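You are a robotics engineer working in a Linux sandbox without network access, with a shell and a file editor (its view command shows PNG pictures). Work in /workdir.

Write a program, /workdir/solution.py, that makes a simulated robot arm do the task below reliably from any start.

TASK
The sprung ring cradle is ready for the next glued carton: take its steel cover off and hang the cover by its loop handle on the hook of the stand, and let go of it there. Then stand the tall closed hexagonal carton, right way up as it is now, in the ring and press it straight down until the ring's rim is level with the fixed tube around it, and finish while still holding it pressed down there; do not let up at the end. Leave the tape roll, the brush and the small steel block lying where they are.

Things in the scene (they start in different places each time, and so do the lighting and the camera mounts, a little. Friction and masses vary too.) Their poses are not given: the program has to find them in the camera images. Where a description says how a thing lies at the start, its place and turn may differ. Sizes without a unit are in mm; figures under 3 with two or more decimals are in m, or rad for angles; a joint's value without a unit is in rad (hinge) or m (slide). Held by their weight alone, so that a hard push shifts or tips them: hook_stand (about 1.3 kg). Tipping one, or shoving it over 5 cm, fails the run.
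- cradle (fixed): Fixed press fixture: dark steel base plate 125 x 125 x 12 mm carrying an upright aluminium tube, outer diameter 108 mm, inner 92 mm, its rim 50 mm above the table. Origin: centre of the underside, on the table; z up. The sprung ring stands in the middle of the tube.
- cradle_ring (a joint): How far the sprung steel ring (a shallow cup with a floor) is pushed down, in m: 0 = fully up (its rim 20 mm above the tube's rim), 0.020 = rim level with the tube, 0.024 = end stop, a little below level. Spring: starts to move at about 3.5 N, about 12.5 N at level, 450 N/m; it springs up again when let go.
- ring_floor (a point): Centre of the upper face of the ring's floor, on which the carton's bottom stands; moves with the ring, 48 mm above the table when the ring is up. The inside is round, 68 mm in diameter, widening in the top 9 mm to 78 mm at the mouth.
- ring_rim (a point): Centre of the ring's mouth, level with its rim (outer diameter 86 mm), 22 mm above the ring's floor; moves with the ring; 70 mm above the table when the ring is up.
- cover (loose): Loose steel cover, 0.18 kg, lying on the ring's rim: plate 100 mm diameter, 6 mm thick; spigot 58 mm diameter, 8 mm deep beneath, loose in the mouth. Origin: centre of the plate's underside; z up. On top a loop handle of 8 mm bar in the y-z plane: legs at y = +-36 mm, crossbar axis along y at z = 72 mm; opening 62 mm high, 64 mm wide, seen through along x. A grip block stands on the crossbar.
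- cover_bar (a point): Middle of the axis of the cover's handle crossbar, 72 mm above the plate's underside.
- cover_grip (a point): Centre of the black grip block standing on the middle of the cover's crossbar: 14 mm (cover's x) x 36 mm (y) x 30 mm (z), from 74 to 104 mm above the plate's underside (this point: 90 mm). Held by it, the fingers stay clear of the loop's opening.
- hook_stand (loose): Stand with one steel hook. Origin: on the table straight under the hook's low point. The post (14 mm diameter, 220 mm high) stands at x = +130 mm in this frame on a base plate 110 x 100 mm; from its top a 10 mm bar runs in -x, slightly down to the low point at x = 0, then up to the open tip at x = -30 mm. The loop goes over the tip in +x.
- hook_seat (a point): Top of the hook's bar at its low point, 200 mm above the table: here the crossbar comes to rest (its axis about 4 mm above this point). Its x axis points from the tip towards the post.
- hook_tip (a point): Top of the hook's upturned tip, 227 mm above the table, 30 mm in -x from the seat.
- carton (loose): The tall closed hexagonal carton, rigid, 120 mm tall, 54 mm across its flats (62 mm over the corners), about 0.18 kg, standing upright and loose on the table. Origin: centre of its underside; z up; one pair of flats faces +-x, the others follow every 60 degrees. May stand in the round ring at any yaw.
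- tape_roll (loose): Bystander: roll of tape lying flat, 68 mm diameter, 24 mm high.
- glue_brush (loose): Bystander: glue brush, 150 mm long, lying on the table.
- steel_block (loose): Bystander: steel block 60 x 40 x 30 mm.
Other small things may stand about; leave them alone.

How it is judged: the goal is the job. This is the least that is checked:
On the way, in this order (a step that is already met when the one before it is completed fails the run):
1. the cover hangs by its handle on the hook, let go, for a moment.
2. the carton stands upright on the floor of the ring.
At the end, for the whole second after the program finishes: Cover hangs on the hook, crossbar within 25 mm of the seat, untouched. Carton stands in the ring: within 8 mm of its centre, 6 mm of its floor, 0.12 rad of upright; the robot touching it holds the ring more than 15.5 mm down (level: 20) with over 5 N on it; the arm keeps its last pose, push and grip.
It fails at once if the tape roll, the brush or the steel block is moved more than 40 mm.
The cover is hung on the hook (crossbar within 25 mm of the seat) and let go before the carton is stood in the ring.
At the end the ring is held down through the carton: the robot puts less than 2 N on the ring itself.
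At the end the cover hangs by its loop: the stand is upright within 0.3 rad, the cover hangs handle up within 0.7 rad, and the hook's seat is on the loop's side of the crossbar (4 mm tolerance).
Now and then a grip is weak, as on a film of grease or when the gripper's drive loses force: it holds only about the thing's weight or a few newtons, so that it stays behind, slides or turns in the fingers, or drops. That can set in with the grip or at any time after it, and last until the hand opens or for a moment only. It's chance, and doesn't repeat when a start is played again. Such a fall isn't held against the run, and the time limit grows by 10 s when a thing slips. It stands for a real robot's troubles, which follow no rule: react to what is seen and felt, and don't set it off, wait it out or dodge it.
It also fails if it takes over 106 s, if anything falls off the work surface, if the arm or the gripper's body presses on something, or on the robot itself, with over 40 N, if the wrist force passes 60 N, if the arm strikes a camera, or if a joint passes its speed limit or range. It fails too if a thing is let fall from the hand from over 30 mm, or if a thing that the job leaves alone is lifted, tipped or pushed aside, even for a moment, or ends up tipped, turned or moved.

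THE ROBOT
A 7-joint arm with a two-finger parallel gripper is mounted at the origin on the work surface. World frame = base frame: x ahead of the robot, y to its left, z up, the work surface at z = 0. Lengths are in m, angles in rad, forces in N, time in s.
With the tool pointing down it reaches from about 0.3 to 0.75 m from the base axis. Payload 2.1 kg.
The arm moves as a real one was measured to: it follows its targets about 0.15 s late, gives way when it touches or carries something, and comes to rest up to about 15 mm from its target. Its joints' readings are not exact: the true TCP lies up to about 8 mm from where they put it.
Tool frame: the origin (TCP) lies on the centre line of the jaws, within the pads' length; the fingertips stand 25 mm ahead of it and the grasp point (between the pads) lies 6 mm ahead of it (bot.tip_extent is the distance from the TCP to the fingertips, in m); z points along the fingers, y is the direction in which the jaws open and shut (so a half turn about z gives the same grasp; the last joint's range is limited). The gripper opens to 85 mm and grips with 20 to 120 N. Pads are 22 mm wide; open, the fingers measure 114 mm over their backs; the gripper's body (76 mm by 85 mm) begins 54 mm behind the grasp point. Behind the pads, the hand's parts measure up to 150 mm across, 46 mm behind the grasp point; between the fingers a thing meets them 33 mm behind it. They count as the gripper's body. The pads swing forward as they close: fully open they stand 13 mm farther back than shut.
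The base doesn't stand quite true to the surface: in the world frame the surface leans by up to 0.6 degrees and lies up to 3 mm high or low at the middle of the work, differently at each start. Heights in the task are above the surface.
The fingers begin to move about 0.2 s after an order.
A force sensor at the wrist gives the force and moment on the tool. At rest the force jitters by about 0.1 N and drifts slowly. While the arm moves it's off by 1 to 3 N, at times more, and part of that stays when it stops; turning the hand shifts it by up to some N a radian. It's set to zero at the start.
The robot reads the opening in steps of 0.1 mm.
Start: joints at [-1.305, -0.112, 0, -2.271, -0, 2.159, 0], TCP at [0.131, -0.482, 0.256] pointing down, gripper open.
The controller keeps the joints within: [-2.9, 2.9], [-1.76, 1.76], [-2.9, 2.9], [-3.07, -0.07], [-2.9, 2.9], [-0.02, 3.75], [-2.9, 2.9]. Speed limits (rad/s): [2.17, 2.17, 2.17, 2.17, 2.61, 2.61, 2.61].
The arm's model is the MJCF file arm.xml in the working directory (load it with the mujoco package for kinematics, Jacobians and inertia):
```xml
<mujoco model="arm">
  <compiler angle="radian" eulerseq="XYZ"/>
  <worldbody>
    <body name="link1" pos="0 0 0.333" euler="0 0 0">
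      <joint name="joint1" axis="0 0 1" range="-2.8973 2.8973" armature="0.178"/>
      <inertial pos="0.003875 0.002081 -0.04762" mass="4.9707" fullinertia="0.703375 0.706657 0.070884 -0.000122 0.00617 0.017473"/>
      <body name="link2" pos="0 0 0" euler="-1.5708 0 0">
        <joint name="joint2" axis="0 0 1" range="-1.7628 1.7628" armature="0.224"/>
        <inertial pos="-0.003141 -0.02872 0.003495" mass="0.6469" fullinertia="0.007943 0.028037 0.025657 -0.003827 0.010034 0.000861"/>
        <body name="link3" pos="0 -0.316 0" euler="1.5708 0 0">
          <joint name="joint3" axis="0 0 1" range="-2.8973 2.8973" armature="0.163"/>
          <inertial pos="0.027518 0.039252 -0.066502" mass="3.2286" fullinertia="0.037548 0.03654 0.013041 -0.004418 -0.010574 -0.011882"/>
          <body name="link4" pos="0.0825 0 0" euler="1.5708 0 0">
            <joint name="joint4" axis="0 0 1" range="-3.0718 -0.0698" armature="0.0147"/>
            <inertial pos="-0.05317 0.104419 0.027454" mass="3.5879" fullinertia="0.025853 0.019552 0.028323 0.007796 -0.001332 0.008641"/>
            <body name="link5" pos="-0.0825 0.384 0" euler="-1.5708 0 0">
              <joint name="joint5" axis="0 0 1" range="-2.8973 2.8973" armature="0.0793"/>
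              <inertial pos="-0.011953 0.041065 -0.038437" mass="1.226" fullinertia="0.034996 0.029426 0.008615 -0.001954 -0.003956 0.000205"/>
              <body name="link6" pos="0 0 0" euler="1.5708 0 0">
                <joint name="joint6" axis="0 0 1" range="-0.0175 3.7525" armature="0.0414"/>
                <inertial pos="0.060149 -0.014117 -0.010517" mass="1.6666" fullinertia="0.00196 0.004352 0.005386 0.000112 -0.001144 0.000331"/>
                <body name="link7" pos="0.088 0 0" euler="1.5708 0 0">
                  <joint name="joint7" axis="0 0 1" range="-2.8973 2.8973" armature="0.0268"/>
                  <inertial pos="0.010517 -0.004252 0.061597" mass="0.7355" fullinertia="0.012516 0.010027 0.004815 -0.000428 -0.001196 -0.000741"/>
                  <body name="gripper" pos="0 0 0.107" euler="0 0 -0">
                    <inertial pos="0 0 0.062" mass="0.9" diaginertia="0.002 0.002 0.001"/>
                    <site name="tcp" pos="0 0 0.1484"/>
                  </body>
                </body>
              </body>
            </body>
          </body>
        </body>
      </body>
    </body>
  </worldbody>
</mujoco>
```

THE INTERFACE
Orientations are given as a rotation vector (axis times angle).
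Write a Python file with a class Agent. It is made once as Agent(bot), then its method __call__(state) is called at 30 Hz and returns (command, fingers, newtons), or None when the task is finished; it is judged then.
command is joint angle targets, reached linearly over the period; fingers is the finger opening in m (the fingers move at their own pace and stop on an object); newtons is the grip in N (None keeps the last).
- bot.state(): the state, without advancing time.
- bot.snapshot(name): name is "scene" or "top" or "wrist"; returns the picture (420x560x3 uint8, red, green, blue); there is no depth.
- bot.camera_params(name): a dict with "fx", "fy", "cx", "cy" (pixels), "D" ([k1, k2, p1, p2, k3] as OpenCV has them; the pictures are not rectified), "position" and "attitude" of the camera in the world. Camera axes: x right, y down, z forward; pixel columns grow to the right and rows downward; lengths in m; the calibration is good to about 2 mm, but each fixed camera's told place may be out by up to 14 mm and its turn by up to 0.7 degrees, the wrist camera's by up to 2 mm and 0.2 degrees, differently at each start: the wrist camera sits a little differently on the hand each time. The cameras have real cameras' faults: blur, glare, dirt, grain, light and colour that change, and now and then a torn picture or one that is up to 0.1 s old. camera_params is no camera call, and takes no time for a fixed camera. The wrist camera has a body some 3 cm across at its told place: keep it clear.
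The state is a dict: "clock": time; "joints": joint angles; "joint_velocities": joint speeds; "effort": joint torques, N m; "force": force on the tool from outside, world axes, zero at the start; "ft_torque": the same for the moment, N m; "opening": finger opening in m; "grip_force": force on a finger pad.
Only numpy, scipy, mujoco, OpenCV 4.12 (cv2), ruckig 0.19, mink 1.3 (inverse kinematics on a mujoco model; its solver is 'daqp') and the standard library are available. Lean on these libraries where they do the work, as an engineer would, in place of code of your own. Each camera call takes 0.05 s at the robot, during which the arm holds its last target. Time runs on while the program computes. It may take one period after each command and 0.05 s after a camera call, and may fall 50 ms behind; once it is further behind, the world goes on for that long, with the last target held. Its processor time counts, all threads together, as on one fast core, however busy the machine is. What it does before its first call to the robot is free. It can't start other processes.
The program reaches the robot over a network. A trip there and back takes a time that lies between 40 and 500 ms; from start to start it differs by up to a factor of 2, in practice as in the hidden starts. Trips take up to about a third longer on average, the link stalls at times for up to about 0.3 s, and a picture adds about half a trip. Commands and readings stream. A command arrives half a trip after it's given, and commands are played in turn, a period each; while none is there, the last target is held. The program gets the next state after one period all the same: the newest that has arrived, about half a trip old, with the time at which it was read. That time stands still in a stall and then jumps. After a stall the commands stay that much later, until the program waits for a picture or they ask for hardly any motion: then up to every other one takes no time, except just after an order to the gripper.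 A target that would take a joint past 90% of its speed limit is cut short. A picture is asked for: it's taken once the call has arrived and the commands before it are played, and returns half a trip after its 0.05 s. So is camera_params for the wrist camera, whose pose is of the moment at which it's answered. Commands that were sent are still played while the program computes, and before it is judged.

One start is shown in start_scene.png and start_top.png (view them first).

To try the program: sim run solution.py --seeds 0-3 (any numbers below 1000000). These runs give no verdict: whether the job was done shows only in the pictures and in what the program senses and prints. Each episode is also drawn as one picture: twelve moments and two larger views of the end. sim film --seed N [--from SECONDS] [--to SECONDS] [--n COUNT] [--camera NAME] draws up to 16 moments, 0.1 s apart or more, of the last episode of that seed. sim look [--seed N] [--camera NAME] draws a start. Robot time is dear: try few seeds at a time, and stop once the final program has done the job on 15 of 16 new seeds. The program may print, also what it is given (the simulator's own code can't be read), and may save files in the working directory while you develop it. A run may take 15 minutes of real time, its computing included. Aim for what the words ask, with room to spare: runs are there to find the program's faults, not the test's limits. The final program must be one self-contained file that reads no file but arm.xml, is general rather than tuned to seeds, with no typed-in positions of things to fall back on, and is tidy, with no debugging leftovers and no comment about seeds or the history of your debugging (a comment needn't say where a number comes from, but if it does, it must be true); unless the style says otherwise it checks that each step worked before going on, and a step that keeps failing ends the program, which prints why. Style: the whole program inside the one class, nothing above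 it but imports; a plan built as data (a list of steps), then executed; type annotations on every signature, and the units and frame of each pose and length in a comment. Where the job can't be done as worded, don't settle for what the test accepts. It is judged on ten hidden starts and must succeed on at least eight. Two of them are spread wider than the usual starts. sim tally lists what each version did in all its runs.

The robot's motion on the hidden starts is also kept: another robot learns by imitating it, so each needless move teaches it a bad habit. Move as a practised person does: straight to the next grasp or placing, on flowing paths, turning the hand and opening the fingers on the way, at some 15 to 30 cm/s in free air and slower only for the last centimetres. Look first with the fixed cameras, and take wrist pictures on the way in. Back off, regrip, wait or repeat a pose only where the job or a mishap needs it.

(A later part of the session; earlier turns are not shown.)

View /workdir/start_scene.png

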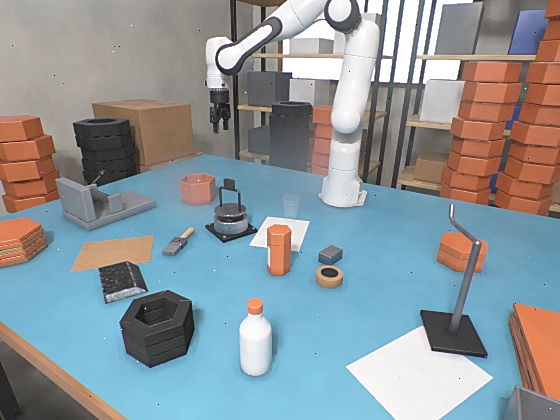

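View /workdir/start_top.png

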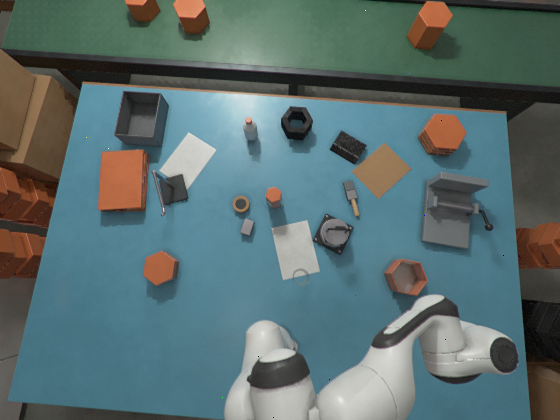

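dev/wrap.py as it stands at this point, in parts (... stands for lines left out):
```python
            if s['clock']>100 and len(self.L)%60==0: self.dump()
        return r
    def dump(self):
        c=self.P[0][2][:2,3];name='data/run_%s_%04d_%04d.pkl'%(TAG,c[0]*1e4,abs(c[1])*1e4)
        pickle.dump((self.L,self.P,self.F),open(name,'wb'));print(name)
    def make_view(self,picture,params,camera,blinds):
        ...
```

```bash
cd /workdir; cp solution.py dev/v1.py; python - <<'E'
exec(open('dev/ed.py').read())
rep('from typing import Any, Callable, Generator, Iterator, Optional, Sequence','from typing import Any, Callable, Generator, Iterator, NamedTuple, Optional, Sequence')
rep('from collections import deque\n','from collections import Counter, deque\nfrom functools import partial\n')
between('    Motion = Iterator','    # Solids in','''    class Step(NamedTuple):
        name: str
        thing: Optional[str]  # what the step handles
        action: Callable[[], Iterator[np.ndarray]]
        needed: Callable[[], bool] = lambda: True

    Motion = Iterator[np.ndarray]
    View = SimpleNamespace

    PERIOD = 1 / 30
    ATTEMPTS = 4

''')
rep('''        "cover": [("rod", (0, 0, 0), (0, 0, 6), 100), ("rod", (0, 36, 6), (0, 36, 70), 8),
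                  ("rod", (0, -36, 6), (0, -36, 70), 8), ("rod", (0, -34, 72), (0, 34, 72), 8),
                  ("box", (0, 0, 74), (0, 0, 104), (14, 36))],''','''        "cover": [("rod", (0, 0, -8), (0, 0, 0), 58), ("rod", (0, 0, 0), (0, 0, 6), 100),
                  ("rod", (0, 36, 6), (0, 36, 70), 8), ("rod", (0, -36, 6), (0, -36, 70), 8),
                  ("rod", (0, -34, 72), (0, 34, 72), 8), ("box", (0, 0, 74), (0, 0, 104), (14, 36))],''')
rep('(16, 90)), ("box", (0, 0, -100), (0, 0, -62), (56, 90))]','(16, 90)), ("box", (0, 0, -100), (0, 0, -66), (52, 90))]')
between('    # Heights above the table','    # ---------------------------------------------------------------- poses','''    # Points (own frame, mm) that show a known colour from every side.
    PAINT = {
        "cover": ("dark", [(0, y, z) for y in (-36, 36) for z in (20, 35, 50)] + [(0, y, 90) for y in (-10, 0, 10)]),
        "carton": ("orange", [(x, y, z) for x, y in ((-15, 0), (10, 14), (10, -14)) for z in (20, 60, 100)]),
    }
    # Balls around the hand and its camera: centre (tool frame) and radius, mm.
    HAND_BALLS = np.array([(0, 0, -80, 45), (0, 0, -130, 45), (0, 0, -180, 50), (0, 0, -240, 60), (-76, -5, -116, 25),
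                           (0, 50, -50, 25), (0, -50, -50, 25), (0, 45, -10, 14), (0, -45, -10, 14)])

    # Heights above the table, m.
    RING_RIM = 0.070
    RING_FLOOR = 0.048
    HOOK_SEAT = 0.200
    STAND_TOP = 0.240  # with the cover on it
    CLUTTER_TOP = 0.110
    COVER_THREADED = 0.1715  # the cover's origin with the hook in the middle of the loop
    COVER_SEATED = 0.132  # the cover's origin with the crossbar on the seat
    # Along a thing's own z, m.
    COVER_BAR = 0.072
    CARTON_SEAM = 0.088  # where the lid ends
    HOLD = {"cover": 0.1025, "carton": 0.106}  # the TCP when it grips
    # The ring's spring: force at which it starts to move (N), rate (N/m), travel to level (m).
    PRELOAD, RATE, TRAVEL = 3.5, 450.0, 0.020
    WEIGHT = 1.8  # of the cover and of the carton
    GRIP, HARD_GRIP = 60.0, 120.0
    OPEN = 0.085

    # TCP speeds, m/s.
    FAST, NEAR, SLOW, CREEP = 0.28, 0.12, 0.05, 0.008
    # The arm's servo, fitted to its torque readings: a spring at each joint (N m/rad), a spring at the
    # flange (N/m, N m/rad), and the torques allowed for joint friction and unmodelled weight (N m).
    JOINT_SPRING = np.array([37.0, 34.0, 53.0, 22.0, 40.0, 28.0, 14.0])
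    FLANGE_SPRING = np.array([710.0, 710.0, 710.0, 11.0, 11.0, 11.0])
    FRICTION = np.array([0.45, 1.0, 0.9, 0.6, 0.6, 0.75, 0.33])
    SAG = np.array([0.0, -0.7, 0.0, 0.9, 0.0, 0.15, 0.0])

    # How far a fit may move a pose (one sigma): along the thing's x, y, z in m, then about them in rad.
    ON_TABLE = (0.01, 0.01, 0.006, 0.012, 0.012, 0.2)
    ON_RING = (0.005, 0.005, 0.0005, 0.003, 0.003, 0.2)
    IN_HAND = (0.004, 0.003, 0.002, 0.01, 0.03, 0.01)
    SLIDING = (0.005, 0.005, 1e-4, 1e-4, 1e-4, 1e-4)
    FREE = (0.01, 0.01, 0.01, 0.15, 0.15, 0.15)

    def __init__(self, bot: Any) -> None:
        cv2.setNumThreads(1)
        self.bot = bot
        self.shapes = {name: self.build_shape(parts) for name, parts in self.SHAPES.items()}
        self.model = mujoco.MjModel.from_xml_path("arm.xml")
        self.planned = mink.Configuration(self.model)
        self.measured = mink.Configuration(self.model)
        self.reach_task = mink.FrameTask("tcp", "site", position_cost=1.0, orientation_cost=0.3)
        self.elbow_task = mink.PostureTask(self.model, cost=[0, 0, 0.01, 0, 0, 0, 0])
        self.elbow_task.set_target(np.zeros(7))
        self.limits = [mink.ConfigurationLimit(self.model, min_distance_from_limits=0.08)]

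        self.state: dict = {}
        self.hand = np.eye(4)  # measured pose of the TCP
        self.goal = np.eye(4)  # pose the TCP is being sent to
        self.sent: deque = deque(maxlen=45)  # (goal, trim) of the last periods, newest first
        self.lag = 15.0  # periods from a command to its showing in the state
        self.drag = np.zeros(7)  # way each joint last turned, -1 to 1
        self.trim = np.zeros(6)  # correction of the goal, world frame, m and rad
        self.load = 0.0  # upward force expected on the tool
        self.forces: deque = deque(maxlen=5)  # the latest readings, world frame
        self.rest_forces: list[np.ndarray] = []  # the readings just after the last wrist picture
        self.fingers, self.newtons = self.OPEN, self.GRIP
        self.held: Optional[str] = None
        self.held_width = 0.0
        self.in_hand = np.eye(4)  # pose of the held thing in the tool frame
        self.wrist: dict = {}  # the wrist camera's calibration
        self.mount = np.eye(4)  # pose of the wrist camera in the tool frame
        self.poses: dict[str, np.ndarray] = {}
        self.homes: dict[str, np.ndarray] = {}  # poses in which the cover and the carton were first seen
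        self.hung = False
        self.failures: Counter = Counter()

        self.plan = [
            self.Step("find the things", None, self.survey),
            self.Step("take the cover", "cover", self.take_cover, lambda: not self.held and not self.hung),
            self.Step("hang the cover", "cover", self.hang_cover, lambda: not self.hung),
            self.Step("take the carton", "carton", self.take_carton, lambda: not self.held),
            self.Step("stand the carton in the ring", "carton", self.insert_carton),
            self.Step("press the carton down", "carton", self.press_carton),
        ]
        self.commands = self.execute()

    def __call__(self, state: dict) -> Optional[tuple[np.ndarray, float, float]]:
        self.read(state)
        command = next(self.commands, None)
        return None if command is None else (command, self.fingers, self.newtons)

    def execute(self) -> Motion:
        """Runs the plan. After a mishap it starts that thing's steps again, first fetching it if it is lost."""
        self.goal = self.hand.copy()
        self.planned.update(self.state["joints"])
        todo = list(self.plan)
        while todo:
            step = todo.pop(0)
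            try:
                if step.needed():
                    yield from step.action()
            except self.Mishap as why:
                self.failures[step.name] += 1
                print(f"{self.state['clock']:.1f} s: could not {step.name}: {why}")
                if self.failures[step.name] == self.ATTEMPTS:
                    print(f"Giving up: '{step.name}' failed {self.ATTEMPTS} times.")
                    return
                todo = self.plan[[planned.thing for planned in self.plan].index(step.thing):]
                if step.thing and not self.held:
                    todo.insert(0, self.Step(f"recover the {step.thing}", step.thing, partial(self.recover, step.thing)))
        print("Done: the cover hangs on the hook and the carton holds the ring down.")

    # ---------------------------------------------------------------- steps

    def survey(self) -> Motion:
        """Places the cradle, cover, stand and carton with the two fixed cameras."""
        yield self.command()
        views = [self.look("top"), self.look("scene")]
        self.wrist = self.bot.camera_params("wrist")
        self.mount = np.linalg.inv(self.hand) @ self.camera_pose(self.wrist)
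        cradle = self.search_table("covered cradle", views, np.arange(8) * np.pi / 16)
        stand = self.search_table("stand", views, np.arange(40) * np.pi / 20, centre=0.125)
        carton = self.search_table("carton", views, np.arange(4) * np.pi / 12)
        on_ring = self.pose(cradle[:3, 3] + [0, 0, self.RING_RIM], self.bearing(cradle))
        seen = self.locate("cover", self.turned(on_ring, np.pi / 2), views[1], 0.036, self.ON_RING, least=0.0)
        cover = self.pose(on_ring[:3, 3], self.yaw(seen))
        self.poses = {"cradle": cradle, "stand": stand, "carton": carton, "cover": cover}
        self.homes = {"carton": carton, "cover": cover}

    def take_cover(self) -> Motion:
        """Looks at the cover on the ring from just above it and grips its block across the 36 mm width."""
        def fit(view: Agent.View) -> None:
            rough = self.poses["cradle"]
            cradle = self.locate("covered cradle", self.turned(rough, 0.1), view, 0.036, self.ON_TABLE, rise=0.008)
            cradle = self.poses["cradle"] = self.upright(cradle, self.RING_RIM)
            # Much of the fixed cameras' error is the same for all the things.
            for name in ("carton", "stand"):
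                self.poses[name] = self.pose((cradle - rough)[:3, 3]) @ self.poses[name]
            on_ring = self.pose(cradle[:3, 3] + [0, 0, self.RING_RIM], self.yaw(self.goal))
            cover = self.locate("cover", self.turned(on_ring, np.pi / 2), view, 0.008, self.ON_RING)
            self.poses["cover"] = self.homes["cover"] = cover

        grasp = self.grasp("cover", 0.0)
        self.fingers = 0.066
        yield from self.travel(self.backed(self.poses["cover"] @ grasp, 0.055), hang=0.025, drop=0.03)
        yield from self.sight(fit)
        yield from self.grip("cover", grasp, 0.036)

    def hang_cover(self) -> Motion:
        """Carries the loop over the hook's tip, lowers it on to the seat and lets go."""
        def carried_to(x: float, y: float, z: float) -> np.ndarray:
            """TCP pose that puts the cover's origin at (x, y, z) in the stand's frame."""
            return self.holding_at(self.poses["stand"] @ self.pose([x, y, z]))

        def height() -> float:
            """Of the crossbar above where it rests on the seat."""
            return (self.hand @ self.in_hand)[2, 3] - self.poses["stand"][2, 3] - self.COVER_SEATED

        def seated() -> bool:
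            return self.push()[2] > 1.5 and abs(height()) < 0.014

        x, y, z = self.crossbar(self.goal @ self.in_hand)
        if -0.05 < x < 0.13 and abs(y) < 0.05 and abs(z) < 0.06:
            yield from self.move((carried_to(x, 0, self.COVER_THREADED), self.SLOW))
            yield from self.move((carried_to(-0.10, 0, self.COVER_THREADED), self.NEAR))
            yield from self.sight(self.measure_in_hand)
        else:
            # From ahead the held cover hides most of the stand, so it is first measured from the side.
            beside = carried_to(-0.04, np.copysign(0.17, y), self.COVER_THREADED)
            yield from self.travel(beside, hang=self.HOLD["cover"] + 0.008, lift=0.09)
            side_view = yield from self.sight(self.fit_stand)
            yield from self.move((carried_to(-0.10, 0, self.COVER_THREADED), self.FAST))
            yield from self.sight(partial(self.fit_hook, side_view))
        yield from self.move((carried_to(-0.06, 0, self.COVER_THREADED), self.NEAR),
                             (carried_to(0.004, 0, self.COVER_THREADED), self.NEAR),
                             (carried_to(0.004, 0, self.COVER_SEATED + 0.005), self.SLOW),
                             (carried_to(0.004, 0, self.COVER_SEATED - 0.014), self.CREEP),
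                             until=lambda: seated() or np.linalg.norm(self.push()) > 5.0)
        if not seated():
            raise self.Mishap("the crossbar did not come to rest on the hook")
        self.poses["stand"] = self.raised(self.poses["stand"], height())
        self.poses["cover"] = self.hand @ self.in_hand
        yield from self.release()
        yield from self.move((self.backed(self.goal, 0.05), self.FAST))
        yield from self.sight(partial(self.fit_loose, "cover"))
        self.hung = self.hangs(self.poses["cover"])
        if not self.hung:
            raise self.Mishap("it hangs askew or off the seat")

    def take_carton(self) -> Motion:
        """Looks at the carton from just above it and grips it across a pair of flats."""
        def fit(view: Agent.View) -> None:
            guesses = self.turned(self.poses["carton"], np.pi / 6)
            carton = self.locate("carton", guesses, view, 0.036, self.ON_TABLE, rise=0.004)
            self.poses["carton"] = self.homes["carton"] = self.upright(carton, self.HOLD["carton"])

        def grasp() -> np.ndarray:
            """Across the flats that need the least turn of the hand."""
            return self.grasp("carton", np.round((yaw - self.yaw(self.poses["carton"])) * 3 / np.pi) * np.pi / 3)

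        yaw = (self.bearing(self.poses["carton"]) + self.bearing(self.poses["cradle"])) / 2
        self.fingers = self.OPEN
        yield from self.travel(self.backed(self.poses["carton"] @ grasp(), 0.07), hang=0.025, drop=0.04)
        yaw = self.yaw(self.goal)
        yield from self.sight(fit)
        yield from self.grip("carton", grasp(), 0.054)

    def insert_carton(self) -> Motion:
        """Carries the carton over the ring, measures both in one picture and lowers it to the ring's floor."""
        def carried_to(z: float) -> np.ndarray:
            """TCP pose that puts the carton's underside at height z on the cradle's axis."""
            return self.holding_at(self.pose(self.poses["cradle"][:3, 3] + [0, 0, z], yaw))

        def fit(view: Agent.View) -> None:
            self.measure_in_hand(view)
            cradle = self.locate("cradle", [self.poses["cradle"]], view, 0.012, self.ON_TABLE)
            self.poses["cradle"] = self.upright(cradle, self.RING_RIM)

        yaw = self.yaw(self.goal @ self.in_hand)
        above = carried_to(self.RING_RIM + 0.032)
        if np.linalg.norm((above - self.goal)[:2, 3]) < 0.03:
            yield from self.move((self.backed(self.goal, 0.04), self.NEAR), (above, self.NEAR))
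        else:
            yield from self.travel(above, hang=self.HOLD["carton"], lift=0.11, drop=0.02)
        yield from self.sight(fit)
        yield from self.move((carried_to(self.RING_RIM + 0.010), 0.08), (carried_to(self.RING_FLOOR), self.SLOW),
                             until=lambda: np.linalg.norm(self.push()) > 8.0)
        if np.linalg.norm(self.push()) > 8.0:
            raise self.Mishap("it caught on the ring's mouth")

    def press_carton(self) -> Motion:
        """Presses until the spring's force says that the ring is level, and checks that against the depth."""
        def fit(view: Agent.View) -> None:
            self.measure_in_hand(view, slid=True)

        def depth() -> float:
            """Of the carton's underside below where the ring's floor is when it is up."""
            return self.poses["cradle"][2, 3] + self.RING_FLOOR - (self.hand @ self.in_hand)[2, 3]

        # Heights of the TCP: where the ring should be level, and the lowest that a sliding carton explains.
        expected = level = self.goal[2, 3] - self.TRAVEL
        lowest = self.poses["cradle"][2, 3] + self.RING_FLOOR - self.TRAVEL + self.HOLD["carton"] - 0.022
        full, steady = self.PRELOAD + self.RATE * self.TRAVEL, 0
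        for _ in range(round(8.0 / self.PERIOD)):
            push = self.push()[2]
            felt = self.hand[2, 3] - (full - push) / self.RATE
            if push > 1.5:
                level = max(min(felt, (felt + expected) / 2), lowest)
            elif self.hand[2, 3] < level + self.TRAVEL / 2:
                level = max(self.hand[2, 3] - self.TRAVEL, lowest)
            self.goal = self.raised(self.goal, -np.clip(self.goal[2, 3] - level, 0.0, 0.025 * self.PERIOD))
            self.load = max(full - self.RATE * max(self.goal[2, 3] - level, 0.0), 0.0) - self.WEIGHT
            steady = steady + 1 if push > full - 0.5 and self.hand[2, 3] < level + 0.001 else 0
            if steady == 10:
                break
            yield self.command()
        else:
            raise self.Mishap(f"the ring pushes back with {push:.1f} N")
        if abs(depth() - self.TRAVEL) > 0.006:
            yield from self.sight(fit)
            if abs(depth() - self.TRAVEL) > 0.008:
                raise self.Mishap(f"the carton is {1000 * depth():.0f} mm down at the spring's full force")

    # ---------------------------------------------------------------- recovery

    def recover(self, name: str) -> Motion:
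        """Finds a thing that was missed or has fallen, and takes it up again or stands it back in its place."""
        self.fingers = self.OPEN
        misses = self.failures[f"recover the {name}"]
        lost = self.hand[:3, 3] * [1, 1, 0] + [0, 0, self.poses["cradle"][2, 3]]
        bearing = self.bearing(self.hand)
        overhead = self.pose(lost, bearing) @ self.pose([0.04, 0, 0.30 + 0.05 * misses]) @ self.DOWN
        clear = self.backed(self.goal, np.clip(0.27 - self.goal[2, 3], 0.0, 0.08))
        yield from self.move((clear, self.FAST), (self.raised(clear, max(0.29 - clear[2, 3], 0.0)), self.FAST),
                             (overhead, self.FAST))
        view = yield from self.sight(partial(self.search_fallen, name, lost, 0.18 + 0.07 * misses))
        if name == "cover" and self.hangs(self.poses[name]):
            self.hung = True
            return
        if name == "carton":
            self.check_lid(view)
        grasp, width, home = self.plan_pick(name)
        hover = self.backed(self.poses[name] @ grasp, 0.06)
        yield from self.move(*[(pose, self.FAST) for pose in self.way_in(hover)])
        yield from self.sight(partial(self.fit_loose, name))
        yield from self.grip(name, self.clear_of_table(name, grasp), width)
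        if home is not None:
            yield from self.put_back(home)

    def put_back(self, home: np.ndarray) -> Motion:
        """Stands the held thing at the pose `home` and withdraws the hand."""
        self.newtons = self.HARD_GRIP
        yield from self.move(*[(pose, 0.2) for pose in self.way_back(self.goal, self.holding_at(home))])
        yield from self.sight(self.measure_in_hand)
        yield from self.move((self.holding_at(self.raised(home, 0.012)), self.SLOW),
                             (self.holding_at(self.raised(home, -0.02)), self.CREEP), until=lambda: self.push()[2] > 2.0)
        self.poses[self.held] = home
        yield from self.release()
        withdrawn = self.backed(self.goal, 0.08)
        yield from self.move((withdrawn, self.NEAR), (self.raised(withdrawn, 0.29 - withdrawn[2, 3]), self.FAST))

    def way_in(self, hover: np.ndarray) -> list[np.ndarray]:
        """TCP poses that lead down to `hover` along its own z, from above the stand's height."""
        back = self.backed(hover, 0.06)
        return [self.raised(back, max(0.29 - back[2, 3], 0.0)), back, hover]

    def way_back(self, start: np.ndarray, end: np.ndarray) -> list[np.ndarray]:
        """TCP poses that carry a thing from `start` to just above `end`, turning it well clear of the table."""
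        out = self.backed(start, 0.10)
        return self.arch(out, self.raised(end, 0.04), hang=0.14, drop=0.04)

    def plan_pick(self, name: str) -> tuple[np.ndarray, float, Optional[np.ndarray]]:
        """The plainest grasp (thing's frame) that the arm can make on the thing as it lies, the width gripped,
        and, unless it is the usual grasp, the pose in which to stand the thing back."""
        thing = self.poses[name]
        options = []
        for sixth in range(12) if name == "carton" else (0, 6):
            width = 0.036 if name == "cover" else 0.062 if sixth % 2 else 0.054
            for lean in np.radians([0, -20, 20, -35, 35, -50, 50, -60, 60, -70, 70]):
                grasp = self.clear_of_table(name, self.grasp(name, sixth * np.pi / 6, lean))
                hand = thing @ grasp
                tilt = np.arccos(-hand[2, 2])
                turn = np.arccos(np.cos(self.yaw(hand) - self.bearing(hand)))
                usual = lean == 0 and sixth % 2 == 0 and (name == "carton" or turn < 2.4)
                if tilt < 0.85:
                    cost = abs(lean) + 0.8 * tilt + 0.1 * turn + 2 * abs(hand[2, 1]) + (not usual)
                    options.append((cost, usual, grasp, width))
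        for _, usual, grasp, width in sorted(options, key=lambda option: option[0]):
            hand = thing @ grasp
            joints = self.rehearse(name, self.planned.q, [self.goal, *self.way_in(self.backed(hand, 0.06)), hand])
            if joints is None:
                continue
            if usual:
                if self.rehearse(name, joints, [hand, self.raised(hand, 0.10)]) is not None:
                    return grasp, width, None
                continue
            for turn in sorted(np.radians(np.arange(-180, 180, 30)), key=abs):
                home = self.pose(self.homes[name][:3, 3], self.bearing(self.homes[name]) + turn) 
                home = home @ self.pose([0, 0, 0], -self.yaw(grasp))
                end = home @ grasp
                if self.rehearse(name, joints, [hand, *self.way_back(hand, end), end]) is not None:
                    return grasp, width, home
        raise self.Mishap("the hand cannot get at it as it lies")

    def clear_of_table(self, name: str, grasp: np.ndarray) -> np.ndarray:
        """The grasp (thing's frame), made shallower if the fingertips would touch the table."""
        hand = self.poses[name] @ grasp
        tips = hand[2, 3] + 0.024 * hand[2, 2] - 0.011 * abs(hand[2, 0]) - 0.04 * abs(hand[2, 1])
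        floor = self.poses[name][2, 3] + (self.shapes[name].points @ self.poses[name][2, :3]).min()
        return self.backed(grasp, max(floor + 0.003 - tips, 0.0) / max(-hand[2, 2], 0.5))

    def rehearse(self, name: str, joints: np.ndarray, poses: Sequence[np.ndarray]) -> Optional[np.ndarray]:
        """Joints after going through TCP poses, or None if the arm cannot or the hand would meet something."""
        others = [other for other in self.poses if other != name]
        points = np.vstack([self.shapes[other].points @ self.poses[other][:3, :3].T + self.poses[other][:3, 3]
                            for other in others])
        arm = mink.Configuration(self.model, joints)
        for start, end in zip(poses, poses[1:]):
            shift = self.offset(start, end)
            count = int(max(np.linalg.norm(shift[:3]) / 0.025, np.linalg.norm(shift[3:]) / 0.1)) + 1
            for share in np.arange(1, count + 1) / count:
                pose, before = self.shifted(start, share * shift), arm.q
                self.reach(arm, pose)
                miss = self.offset(arm.get_transform_frame_to_world("tcp", "site").as_matrix(), pose)
                centres = self.HAND_BALLS[:, :3] / 1000 @ pose[:3, :3].T + pose[:3, 3]
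                gaps = np.minimum(cdist(centres, points).min(axis=1), centres[:, 2] - self.poses["cradle"][2, 3])
                if (np.abs(miss).max() > 0.004 or np.abs(arm.q - before).max() > 0.2
                        or np.any(gaps < self.HAND_BALLS[:, 3] / 1000 + 0.003)):
                    return None
        return arm.q

    # ---------------------------------------------------------------- handling

    def grasp(self, name: str, turn: float, lean: float = 0.0) -> np.ndarray:
        """TCP pose in the thing's frame: from its top, turned about its z, leaning about the jaws' axis."""
        leaning = self.shifted(np.eye(4), np.array([0, 0, 0, 0, lean, 0]))
        return self.backed(self.pose([0, 0, self.HOLD[name]], turn) @ self.DOWN @ leaning, 0.006 * abs(np.sin(lean)))

    def holding_at(self, thing: np.ndarray) -> np.ndarray:
        """TCP pose that brings the held thing to the pose given."""
        return thing @ np.linalg.inv(self.in_hand)

    def grip(self, name: str, grasp: np.ndarray, width: float) -> Motion:
        """Goes in to `grasp` (thing's frame), closes the fingers and checks the width and force that they hold."""
        if name == "cover" and (self.poses[name] @ grasp)[:3, 0] @ self.goal[:3, 0] < 0:
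            self.poses[name] = self.poses[name] @ self.pose([0, 0, 0], np.pi)
        at = self.poses[name] @ grasp
        yield from self.move((self.backed(at, 0.035), self.NEAR), (at, 0.08))
        wide = self.fingers
        self.fingers, self.newtons = 0.0, self.GRIP
        openings: deque = deque(maxlen=5)
        for _ in range(round(3.0 / self.PERIOD)):
            yield self.command()
            if not openings or self.state["clock"] > openings[-1][0]:
                openings.append((self.state["clock"], self.state["opening"]))
            if openings[0][1] < wide - 0.005 and np.ptp(openings, axis=0)[1] < 0.0005:
                break
        opening, force = self.state["opening"], self.state["grip_force"]
        if abs(opening - width) > 0.005 or force < self.GRIP / 2:
            yield from self.release()
            raise self.Mishap(f"the fingers closed to {1000 * opening:.0f} mm with {force:.0f} N")
        self.held, self.held_width, self.load = name, opening, -self.WEIGHT
        self.in_hand = np.linalg.inv(grasp)

    def release(self) -> Motion:
        """Opens the fingers with the hand at rest."""
        self.held, self.fingers, self.load = None, self.OPEN, 0.0
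        yield from self.hold(0.3)

    def watch_grip(self) -> None:
        """Squeezes harder when the grip weakens, and raises a mishap when the held thing has gone."""
        if self.held and self.state["opening"] < self.held_width - 0.012:
            name, self.held, self.load = self.held, None, 0.0
            raise self.Mishap(f"the {name} slipped out of the fingers")
        if self.held and self.state["grip_force"] < self.GRIP / 2:
            self.newtons = self.HARD_GRIP

    def crossbar(self, cover: np.ndarray) -> np.ndarray:
        """Middle of the crossbar from where it rests on the seat, along the stand's axes."""
        at = np.linalg.inv(self.poses["stand"]) @ cover @ [0, 0, self.COVER_BAR, 1]
        return at[:3] - [0, 0, self.COVER_SEATED + self.COVER_BAR]

    def hangs(self, cover: np.ndarray) -> bool:
        """Whether a cover at this pose hangs straight, with its crossbar on the seat."""
        return bool(np.linalg.norm(self.crossbar(cover)) < 0.02 and cover[2, 2] > np.cos(0.3))

    # ---------------------------------------------------------------- motion

    def arch(self, start: np.ndarray, end: np.ndarray, hang: float, lift: float = 0.0,
             drop: float = 0.0) -> list[np.ndarray]:
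        """TCP poses that lead from `start` to `end` above the clutter, and above the stand if it is in the way.

        `hang` is how far the hand or its load reaches below the TCP; the arch rises at least `lift`
        from its start and comes down at least `drop` at its end.
        """
        stand = self.poses["stand"]
        line = (np.linspace(start[:3, 3], end[:3, 3], 40) - stand[:3, 3]) @ stand[:3, :3]
        gaps = np.hypot(line[:, 0] - np.clip(line[:, 0], -0.02, 0.13), line[:, 1])
        top = hang + (self.STAND_TOP + 0.025 if gaps.min() < 0.14 else self.CLUTTER_TOP)
        return [self.raised(start, max(lift, top - start[2, 3])), self.raised(end, max(drop, top - end[2, 3])), end]

    def travel(self, end: np.ndarray, hang: float, lift: float = 0.0, drop: float = 0.0) -> Motion:
        """Goes to the TCP pose `end` along an arch."""
        yield from self.move(*[(pose, self.FAST) for pose in self.arch(self.goal, end, hang, lift, drop)])

    def move(self, *legs: tuple[np.ndarray, float], until: Optional[Callable[[], bool]] = None) -> Motion:
        """Goes through (TCP pose, speed) legs, each starting while the one before it slows down.

        If `until` comes true on the way, the hand stays where it was measured then.
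        """
        start = previous = self.goal
        timed, end, overlap = [], 0.0, 0.0
        for target, speed in legs:
            shift = self.offset(previous, target)
            length = max(np.linalg.norm(shift[:3]), np.linalg.norm(shift[3:]) * speed / 1.1)
            if length < 1e-4:
                continue
            order = ruckig.InputParameter(1)
            order.target_position, order.max_velocity = [1.0], [speed / length]
            order.max_acceleration, order.max_jerk = [0.9 / length], [6.0 / length]
            profile = ruckig.Trajectory(1)
            ruckig.Ruckig(1).calculate(order, profile)
            ramp = min(profile.duration - length / speed, profile.duration / 2)
            begin = end - min(ramp, overlap)
            timed.append((begin, profile, shift))
            previous, end, overlap = target, begin + profile.duration, ramp
        for now in np.arange(self.PERIOD, end + self.PERIOD, self.PERIOD):
            if until is not None and until():
                self.goal = self.hand.copy()
                return
            self.goal = start
            for begin, profile, shift in timed:
                share = profile.at_time(float(np.clip(now - begin, 0.0, profile.duration)))[0][0]
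                self.goal = self.shifted(self.goal, share * shift)
            yield self.command()

    def hold(self, seconds: float) -> Motion:
        for _ in range(round(seconds / self.PERIOD)):
            yield self.command()

    def reach(self, arm: mink.Configuration, pose: np.ndarray) -> None:
        """Moves a model of the arm to a nearby TCP pose."""
        self.reach_task.set_target(mink.SE3.from_matrix(pose))
        for _ in range(2):
            step = mink.solve_ik(arm, [self.reach_task, self.elbow_task], 1.0, "daqp", 1e-6, limits=self.limits)
            arm.integrate_inplace(step, 1.0)

    def command(self) -> np.ndarray:
        """Joint targets that bring the TCP to the goal in spite of friction, load and sag."""
        self.watch_grip()
        before = self.planned.q
        self.reach(self.planned, self.goal)
        self.drag = np.clip(self.drag + (self.planned.q - before) / 0.004, -1.0, 1.0)
        self.update_trim()
        flange, tcp = np.zeros((6, 7)), np.zeros((6, 7))
        mujoco.mj_jacBody(self.model, self.planned.data, flange[:3], flange[3:], self.model.body("gripper").id)
        mujoco.mj_jacSite(self.model, self.planned.data, tcp[:3], tcp[3:], self.model.site("tcp").id)
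        stiffness = np.diag(self.JOINT_SPRING) + flange.T @ (self.FLANGE_SPRING[:, None] * flange)
        torque = self.FRICTION * self.drag + self.SAG - tcp[2] * self.load
        trim = tcp.T @ np.linalg.solve(tcp @ tcp.T + 1e-3 * np.eye(6), self.trim)
        return self.planned.q + np.linalg.solve(stiffness, torque) + trim

    def update_trim(self) -> None:
        """Learns the loop's lag from fast motion and the remaining pose error from slow motion."""
        self.sent.appendleft((self.goal, self.trim))
        if len(self.sent) < self.sent.maxlen:
            return
        places = np.array([goal[:3, 3] for goal, _ in self.sent])
        misses = np.linalg.norm(places - self.hand[:3, 3], axis=1)
        due = int(np.clip(round(self.lag), 5, 38))
        early, late = self.sent[due + 4][0], self.sent[due - 4][0]
        speed, spin = np.linalg.norm(self.offset(early, late).reshape(2, 3), axis=1) / (8 * self.PERIOD)
        if speed > 0.12:
            self.lag += 0.1 * (misses.argmin() - self.lag)
        elif speed < 0.09 and spin < 0.15:
            nearest = due - 4 + misses[due - 4:due + 5].argmin()
            wanted = self.sent[due][1] + self.offset(self.hand, self.sent[nearest][0])
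            bound = np.repeat([0.012, 0.04], 3)
            self.trim = np.clip(self.trim + 0.08 * (wanted - self.trim), -bound, bound)

    def read(self, state: dict) -> None:
        self.state = state
        self.forces.append(state["force"])
        if len(self.rest_forces) < 9:
            self.rest_forces.append(state["force"])
        self.measured.update(state["joints"])
        self.hand = self.measured.get_transform_frame_to_world("tcp", "site").as_matrix()

    def push(self) -> np.ndarray:
        """Force on the tool (world frame) over what it was when at rest for the last wrist picture."""
        return np.median(self.forces, axis=0) - np.median(self.rest_forces, axis=0)

''')
rep('from scipy.spatial.transform','from scipy.spatial.distance import cdist\nfrom scipy.spatial.transform')
rep('    ATTEMPTS = 4\n','    ATTEMPTS = 4\n    DOWN = np.diag([1.0, -1.0, -1.0, 1.0])  # turns a frame with z up into a tool frame pointing down\n')
rep('''    def upright(self''','''    def backed(self, tcp: np.ndarray, distance: float) -> np.ndarray:
        """A TCP pose drawn back along its own z."""
        return tcp @ self.pose([0, 0, -distance])

    def turned(self, pose: np.ndarray, turn: float) -> list[np.ndarray]:
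        """Copies of a pose turned about its own z by up to `turn` either way."""
        return [pose @ self.pose([0, 0, 0], angle) for angle in np.linspace(-turn, turn, 2 * round(turn / 0.08) + 1)]

    def upright(self''')
rep('''    @staticmethod
    def offset(''','''    @staticmethod
    def bearing(pose: np.ndarray) -> float:
        """Direction in which the pose lies from the robot's base."""
        return float(np.arctan2(pose[1, 3], pose[0, 3]))

    @staticmethod
    def offset(''')
between('    # ---------------------------------------------------------------- vision','    @staticmethod\n    def project','''    # ---------------------------------------------------------------- measuring the things

    def measure_in_hand(self, view: View, slid: bool = False) -> None:
        """Updates the held thing's pose in the tool frame; it may have slid along or turned between the pads."""
        def guess(slide: float, swing: float) -> np.ndarray:
            return self.hand @ self.shifted(np.eye(4), np.array([0, 0, slide, 0, swing, 0])) @ self.in_hand

        slips = [guess(slide, swing) for slide in np.arange(-0.020, 0.033, 0.004) for swing in np.arange(-0.36, 0.37, 0.06)]
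        kept, kept_score = self.best_fit(self.held, [guess(0.0, 0.0)], view, self.grid(0.004), self.IN_HAND)
        moved, moved_score = self.best_fit(self.held, slips, view, self.grid(0.004), self.IN_HAND)
        if max(kept_score, moved_score) < 0.3:
            raise self.Mishap(f"the {self.held} is not seen in the hand")
        seen = moved if moved_score > kept_score + (0.0 if slid else 0.06) else kept
        self.in_hand = np.linalg.inv(self.hand) @ seen
        view.blinds.append((self.held, seen))

    def fit_stand(self, view: View) -> None:
        """Measures the stand, and its hook above all, from the side."""
        self.measure_in_hand(view)
        rough = self.poses["stand"]
        stand = self.locate("stand", self.turned(rough, 0.12), view, 0.036, self.ON_TABLE, rise=0.004)
        self.poses["stand"] = self.upright(self.refine("hook", stand, view, self.SLIDING)[0], self.HOOK_SEAT)

    def fit_hook(self, side_view: View, view: View) -> None:
        """Measures the hook, seen from ahead between the fingers, and takes its height from both views."""
        self.measure_in_hand(view)
        stand, up = self.poses["stand"], np.array([0, 0, self.HOOK_SEAT])
        ray = self.locate("hook", [stand], view, 0.016, self.SLIDING, least=0.2)[:3, 3] + up - view.eye
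        # This ray to the seat meets the side view's plane through the bar; the table's height steadies that.
        normal = np.cross(stand[:3, 3] + up - side_view.eye, stand[:3, 0])
        met = view.eye[2] + ray[2] * ((side_view.eye - view.eye) @ normal) / (ray @ normal)
        height = 0.6 * met + 0.4 * (self.poses["cradle"][2, 3] + self.HOOK_SEAT)
        self.poses["stand"] = self.pose(view.eye + ray * (height - view.eye[2]) / ray[2] - up, self.yaw(stand))

    def fit_loose(self, name: str, view: View) -> None:
        """Measures a thing that may lie or hang in any way near its last pose."""
        thing = self.poses[name]
        pivot = thing @ self.pose([0, 0, self.COVER_BAR])
        guesses = [pivot @ self.shifted(np.eye(4), np.array([0, 0, 0, x, y, 0])) @ np.linalg.inv(pivot) @ thing
                   for x in (-0.15, 0.0, 0.15) for y in (-0.15, 0.0, 0.15)]
        self.poses[name] = self.locate(name, guesses, view, 0.016, self.FREE, rise=0.008, least=0.3)

    def search_fallen(self, name: str, around: np.ndarray, radius: float, view: View) -> None:
        """Finds a thing within `radius` of a point on the table, standing, leaning or lying, or on a fixture."""
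        def resting(tilt: float, way: float, spin: float) -> np.ndarray:
            pose = np.eye(4)
            pose[:3, :3] = Rotation.from_euler("ZYZ", [way, tilt, spin]).as_matrix()
            points = self.shapes[name].points @ pose[:3, :3].T
            return self.pose(around - [*points.mean(axis=0)[:2], points[:, 2].min()]) @ pose

        def circle(count: int) -> np.ndarray:
            return np.arange(count) * 2 * np.pi / count

        cradle = self.poses["cradle"]
        if name == "cover":
            loose = [resting(0.0, way / 2, 0.0) for way in circle(12)] + [resting(1.98, way, 0.0) for way in circle(24)]
            loose += [resting(0.4, way, spin / 2) for way in circle(8) for spin in circle(6)]
            caught = self.turned(self.raised(cradle, self.RING_RIM), np.pi / 2)
            bar = self.raised(self.poses["stand"], self.HOOK_SEAT + 0.004)
            caught += [self.shifted(bar, np.r_[0, 0, 0, roll * bar[:3, 0]]) @ self.pose([0, 0.05 * -roll, -self.COVER_BAR])
                       for roll in np.arange(-0.5, 0.51, 0.125)]
        else:
            loose = [resting(0.0, way / 6, 0.0) for way in circle(4)]
            loose += [resting(np.pi / 2, way / 2, np.pi / 6) for way in circle(18)]
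            loose += [resting(tilt, way, np.pi / 6) for tilt in (0.5, 1.25) for way in circle(24)]
            floor = self.raised(cradle, self.RING_FLOOR)
            caught = self.turned(floor, np.pi / 6) + [self.shifted(turned, np.r_[0, 0, 0.006, 0.25 * np.cos(way), 0.25 * np.sin(way), 0])
                                                      for way in circle(8) for turned in self.turned(floor, np.pi / 6)[::4]]
        found = [self.best_fit(name, loose, view, self.grid(radius, step=0.005), self.FREE, keep=8),
                 self.best_fit(name, caught, view, self.grid(0.024), self.FREE, keep=3)]
        pose, score = max(found, key=lambda fit: fit[1])
        if score < 0.4:
            raise self.Mishap(f"the {name} is not to be seen")
        self.poses[name] = pose

    def check_lid(self, view: View) -> None:
        """Points the z of a fallen carton to the end with the lid, known by its dark seam."""
        carton = self.poses["carton"]
        if carton[2, 2] > 0.8:
            return
        ways = np.linspace(0, 2 * np.pi, 60, endpoint=False)
        radii = 0.027 / np.cos(ways % (np.pi / 3) - np.pi / 6)
        rim = (radii[:, None] * np.c_[np.cos(ways), np.sin(ways)]) @ carton[:3, :2].T
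        rim = rim[rim @ (view.eye - carton[:3, 3]) > 0.35 * 0.03 * np.linalg.norm(view.eye - carton[:3, 3])]

        def seam(height: float) -> float:
            """Depth of the darkest line around the carton near this height on its z."""
            along = (height + np.arange(-0.010, 0.0101, 0.001))[:, None, None] * carton[:3, 2]
            pixels = self.project(view, carton[:3, 3] + rim + along).astype(np.float32)
            red = cv2.remap(view.image[..., 0], pixels, None, cv2.INTER_CUBIC)
            return float(np.median(np.minimum(red[:-8], red[8:]) - red[4:-4], axis=1).max())

        if seam(0.120 - self.CARTON_SEAM) > seam(self.CARTON_SEAM):
            self.poses["carton"] = carton @ self.pose([0, 0, 0.120]) @ self.DOWN

    # ---------------------------------------------------------------- vision

    def look(self, camera: str) -> View:
        params = self.bot.camera_params(camera)
        return self.make_view(self.bot.snapshot(camera), params, self.camera_pose(params), [])

    def sight(self, fit: Callable[[View], None]) -> Generator[np.ndarray, None, View]:
        """Lets the arm come to rest, takes a wrist picture and hands it to `fit`; a bad picture is taken again."""
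        for last in (False, True):
            yield from self.hold(0.3)
            picture = self.bot.snapshot("wrist")
            self.forces.clear()
            self.rest_forces = []
            self.read(self.bot.state())
            self.watch_grip()
            self.sent.extendleft([self.sent[0]] * round(self.lag))
            pad = self.pose([0, self.state["opening"] / 2, 0])
            fingers = [("finger", self.hand @ self.pose([0, 0, 0], turn) @ pad) for turn in (0.0, np.pi)]
            view = self.make_view(picture, self.wrist, self.hand @ self.mount, [("palm", self.hand), *fingers])
            try:
                fit(view)
                break
            except self.Mishap:
                if last:
                    raise
        return view

    @staticmethod
    def make_view(picture: np.ndarray, params: dict, camera: np.ndarray, blinds: list[tuple[str, np.ndarray]]) -> View:
        """A rectified picture's edges and colours, its camera, and the (shape, pose) pairs that hide part of it."""
        matrix = np.array([[params["fx"], 0, params["cx"]], [0, params["fy"], params["cy"]], [0, 0, 1]])
        image = cv2.GaussianBlur(cv2.undistort(picture.astype(np.float32), matrix, np.array(params["D"])), (0, 0), 0.8)
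        grey = image.mean(axis=2)
        light = cv2.GaussianBlur(grey, (0, 0), 3.0)[..., None] + 40
        gx = cv2.Sobel(image, cv2.CV_32F, 1, 0, scale=1 / 8) / light
        gy = cv2.Sobel(image, cv2.CV_32F, 0, 1, scale=1 / 8) / light
        xx, yy, xy = (gx * gx).sum(axis=2), (gy * gy).sum(axis=2), (gx * gy).sum(axis=2)
        grain = 4 * float(np.median(xx + yy)) + 0.03 ** 2
        # Cosine and sine of twice the edge's direction, fading to zero where there is no clear edge.
        edges = np.dstack([xx - yy, 2 * xy]) / (xx + yy + grain)[..., None]
        colours = {"dark": np.clip(2.5 * (0.95 - grey / float(np.percentile(grey, 65))), 0, 1),
                   "orange": np.clip(2.0 * (image[..., 0] - image[..., 2]) / (grey + 10), 0, 1)}
        return SimpleNamespace(eye=camera[:3, 3], lens=matrix @ camera[:3, :3].T, image=image, gx=gx, gy=gy,
                               edges=edges, soft_edges=cv2.GaussianBlur(edges, (0, 0), 1.0), grain=grain,
                               colours=colours, blinds=list(blinds))

''')
between('    def match(','    def edge_misses','''    def match(self, name: str, pose: np.ndarray, view: View, shifts: np.ndarray, count: int = 80,
              soft: bool = True) -> np.ndarray:
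        """How well (up to 1) a shape's edges and colour fit the picture, for each world-frame shift of its pose."""
        def sample(image: np.ndarray, points: np.ndarray) -> np.ndarray:
            rays = ((points - view.eye) @ view.lens.T).astype(np.float32)
            u, v, depth = (moves[:, axis, None] + rays[:, axis] for axis in range(3))
            return cv2.remap(image, u / depth, v / depth, cv2.INTER_LINEAR).reshape(len(shifts), -1)

        points, normals, spacing = self.outline(name, pose, view)
        if len(points) < 10:
            return np.zeros(len(shifts))
        moves = (shifts @ view.lens.T).astype(np.float32)
        picked = np.searchsorted(np.cumsum(spacing), (np.arange(count) + 0.5) / count * spacing.sum())
        nx, ny = normals[picked].T.astype(np.float32)
        wanted = np.c_[nx * nx - ny * ny, 2 * nx * ny].ravel()
        scores = sample(view.soft_edges if soft else view.edges, points[picked]) @ wanted / count
        if name in self.PAINT:
            colour, spots = self.PAINT[name]
            scores -= 0.3 * (1 - sample(view.colours[colour], np.array(spots) / 1000 @ pose[:3, :3].T + pose[:3, 3]).mean(axis=1))
        return scores

''')
rep('''    def refine(self, name: str, pose: np.ndarray, views: Sequence[SimpleNamespace],
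               sigma: Sequence[float]) -> tuple[np.ndarray, float]:
        """Moves a nearly right pose until its edges lie on the pictures'; also returns the match in the first."""''','''    def refine(self, name: str, pose: np.ndarray, view: View, sigma: Sequence[float]) -> tuple[np.ndarray, float]:
        """Moves a nearly right pose until its edges lie on the picture's; also returns the match."""''')
rep('rows = np.vstack([self.edge_misses(name, pose, view, reach) for view in views])','rows = self.edge_misses(name, pose, view, reach)')
rep('self.match(name, pose, views[0], np.zeros','self.match(name, pose, view, np.zeros')
rep('views[:1], (0.01','views[0], (0.01');rep('pose, views[1:], self.ON_TABLE','pose, views[1], self.ON_TABLE')
between('    def locate(','    def search_table','''    @staticmethod
    def grid(radius: float, rise: float = 0.0, step: float = 0.002) -> np.ndarray:
        """Shifts (world frame) of up to `radius` sideways and `rise` in height."""
        span = np.arange(-round(radius / step), round(radius / step) + 1) * step
        return np.stack(np.meshgrid(span, span, np.arange(-rise, rise + 1e-6, 0.004)), axis=-1).reshape(-1, 3)

    def best_fit(self, name: str, guesses: Sequence[np.ndarray], view: View, shifts: np.ndarray,
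                 sigma: Sequence[float], keep: int = 3) -> tuple[np.ndarray, float]:
        """Tries every guessed pose at every shift, refines the `keep` best and returns the best with its match."""
        tries = []
        for guess in guesses:
            scores = self.match(name, guess, view, shifts)
            tries.append((scores.max(), self.pose(shifts[scores.argmax()]) @ guess))
        tries.sort(key=lambda found: -found[0])
        return max((self.refine(name, pose, view, sigma) for _, pose in tries[:keep]), key=lambda found: found[1])

    def locate(self, name: str, guesses: Sequence[np.ndarray], view: View, radius: float, sigma: Sequence[float],
               rise: float = 0.0, least: float = 0.35) -> np.ndarray:
        """Pose of a thing within `radius` sideways and `rise` in height of a guess, if it matches by `least`."""
        pose, score = self.best_fit(name, guesses, view, self.grid(radius, rise), sigma)
        if score < least:
            raise self.Mishap(f"the {name} is not seen where it should be")
        return pose

''')
rep('''        span = np.arange(-0.054, 0.055, 0.003)
        shifts = np.stack(np.meshgrid(span, span, [0.0]), axis=-1).reshape(-1, 3)
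''','')
rep('''            pose = self.pose(shifts[self.match(name, first, views[1], shifts).argmax()]) @ first
            second, second_score = self.refine(name, pose, views[1], self.ON_TABLE)
''','''            second, second_score = self.best_fit(name, [first], views[1], self.grid(0.054, step=0.003), self.ON_TABLE)
''')
rep('        self.last_score = [round(f[0], 2) for f in found]\n','')
rep('view: SimpleNamespace','view: View');rep('list[SimpleNamespace]','list[View]')
rep('+ turn) \n','+ turn)\n')
save()
E
cat > dev/wrap.py <<'E'


import pickle, os, time
np.set_printoptions(precision=1,suppress=True,linewidth=160)
_Base=Agent
class Agent(_Base):
    def __init__(self,bot):
        self.L=[];self.P=[];self.F=[];self.quiet=False
        super().__init__(bot)
    def __call__(self,s):
        try:
            r=super().__call__(s)
        except Exception:
            self.dump();raise
        if r is None:
            print('  end: push',self.push(),'depth %.1f'%(1e3*(self.poses['cradle'][2,3]+.048-(self.hand@self.in_hand)[2,3])),'lag %.0f'%self.lag,'grip %.0f'%s['grip_force']);self.dump()
        else:
            self.L.append(dict(s=s,cmd=r[0],f=r[1],goal=self.goal.copy(),hand=self.hand.copy(),trim=self.trim.copy(),lag=self.lag,held=self.held))
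            if s['clock']>100 and len(self.L)%60==0: self.dump()
        return r
    def dump(self):
        c=self.P[0][2][:2,3];name='data/run_%s_%04d_%04d.pkl'%(TAG,c[0]*1e4,abs(c[1])*1e4)
        pickle.dump((self.L,self.P,self.F),open(name,'wb'));print(name)
    def make_view(self,picture,params,camera,blinds):
        self.P.append((picture,params,camera,blinds,self.state['clock'],self.hand.copy(),self.held,self.in_hand.copy(),{k:v.copy() for k,v in self.poses.items()}))
        return _Base.make_view(picture,params,camera,blinds)
    def search_table(self,*a,**k):
        self.quiet=True
        try: return super().search_table(*a,**k)
        finally: self.quiet=False
    def best_fit(self,name,guesses,view,*a,**k):
        p,sc=super().best_fit(name,guesses,view,*a,**k)
        if not self.quiet:
            g=guesses[len(guesses)//2] if name!=self.held else self.hand@self.in_hand
            self.F.append((len(self.P)-1,name,p,sc,guesses,a,k))
            print('  %.1f #%d'%(self.state['clock'],len(self.P)-1),name,'%.2f'%sc,np.round(self.offset(g,p)*1e3).astype(int),'z %.1f tilt %.2f'%(p[2,3]*1e3,np.arccos(min(p[2,2],1))))
        return p,sc
    def release(self):
        if self.held=='cover': print('  release: bar',self.crossbar(self.hand@self.in_hand)*1e3,'stand z %.1f'%(self.poses['stand'][2,3]*1e3),'push',self.push())
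        yield from super().release()
    def fit_hook(self,*a):
        super().fit_hook(*a);print('  stand z %.1f'%(self.poses['stand'][2,3]*1e3))
    def hangs(self,c):
        print('  hangs?',self.crossbar(c)*1e3);return super().hangs(c)
    def plan_pick(self,name):
        r=super().plan_pick(name);h=self.poses[name]@r[0];print('  pick: lean %.2f hand tilt %.2f yaw %.2f'%(np.arccos(min(1,-r[0][2,2])),np.arccos(min(1,-h[2,2])),self.yaw(h)),r[1],None if r[2] is None else self.yaw(r[2]@r[0]));return r
E
sed -i 's/held,inh=P$/held,inh=P[:8]/' dev/show.py
cat > dev/t10.py <<'E'
import sys;sys.path.insert(0,'dev');sys.path.insert(0,'.')
from show import *
np.set_printoptions(precision=1,suppress=True,linewidth=170)
for f in sorted(glob.glob('data/run_b*')):
    L,P,F=pickle.load(open(f,'rb'));print(f)
    for i,name,p,sc,guess,a,k in F:
        v=A.make_view(*P[i][:4]);A.hand=P[i][5]
        if P[i][6]==name:
            A.held=name;A.in_hand=np.linalg.inv(A.grasp(name,0));g=A.hand@A.in_hand
            r=[];o=A.best_fit;A.best_fit=lambda *a,**k:(r.append(o(*a,**k)),r[-1])[1]
            try:A.measure_in_hand(v)
            except A.Mishap as e: print(e)
            del A.best_fit
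            print('  ',i,name,*['%.2f %s'%(s,A.offset(g,q)*1e3) for q,s in r])
        elif name in('cover','carton'): print('  ',i,name,'old %.2f new %.2f'%(sc,A.match(name,p,v,np.zeros((1,3)),200,False)[0]))
E
python dev/t10.py; python dev/show.py b_2556:3,4,5,6
```

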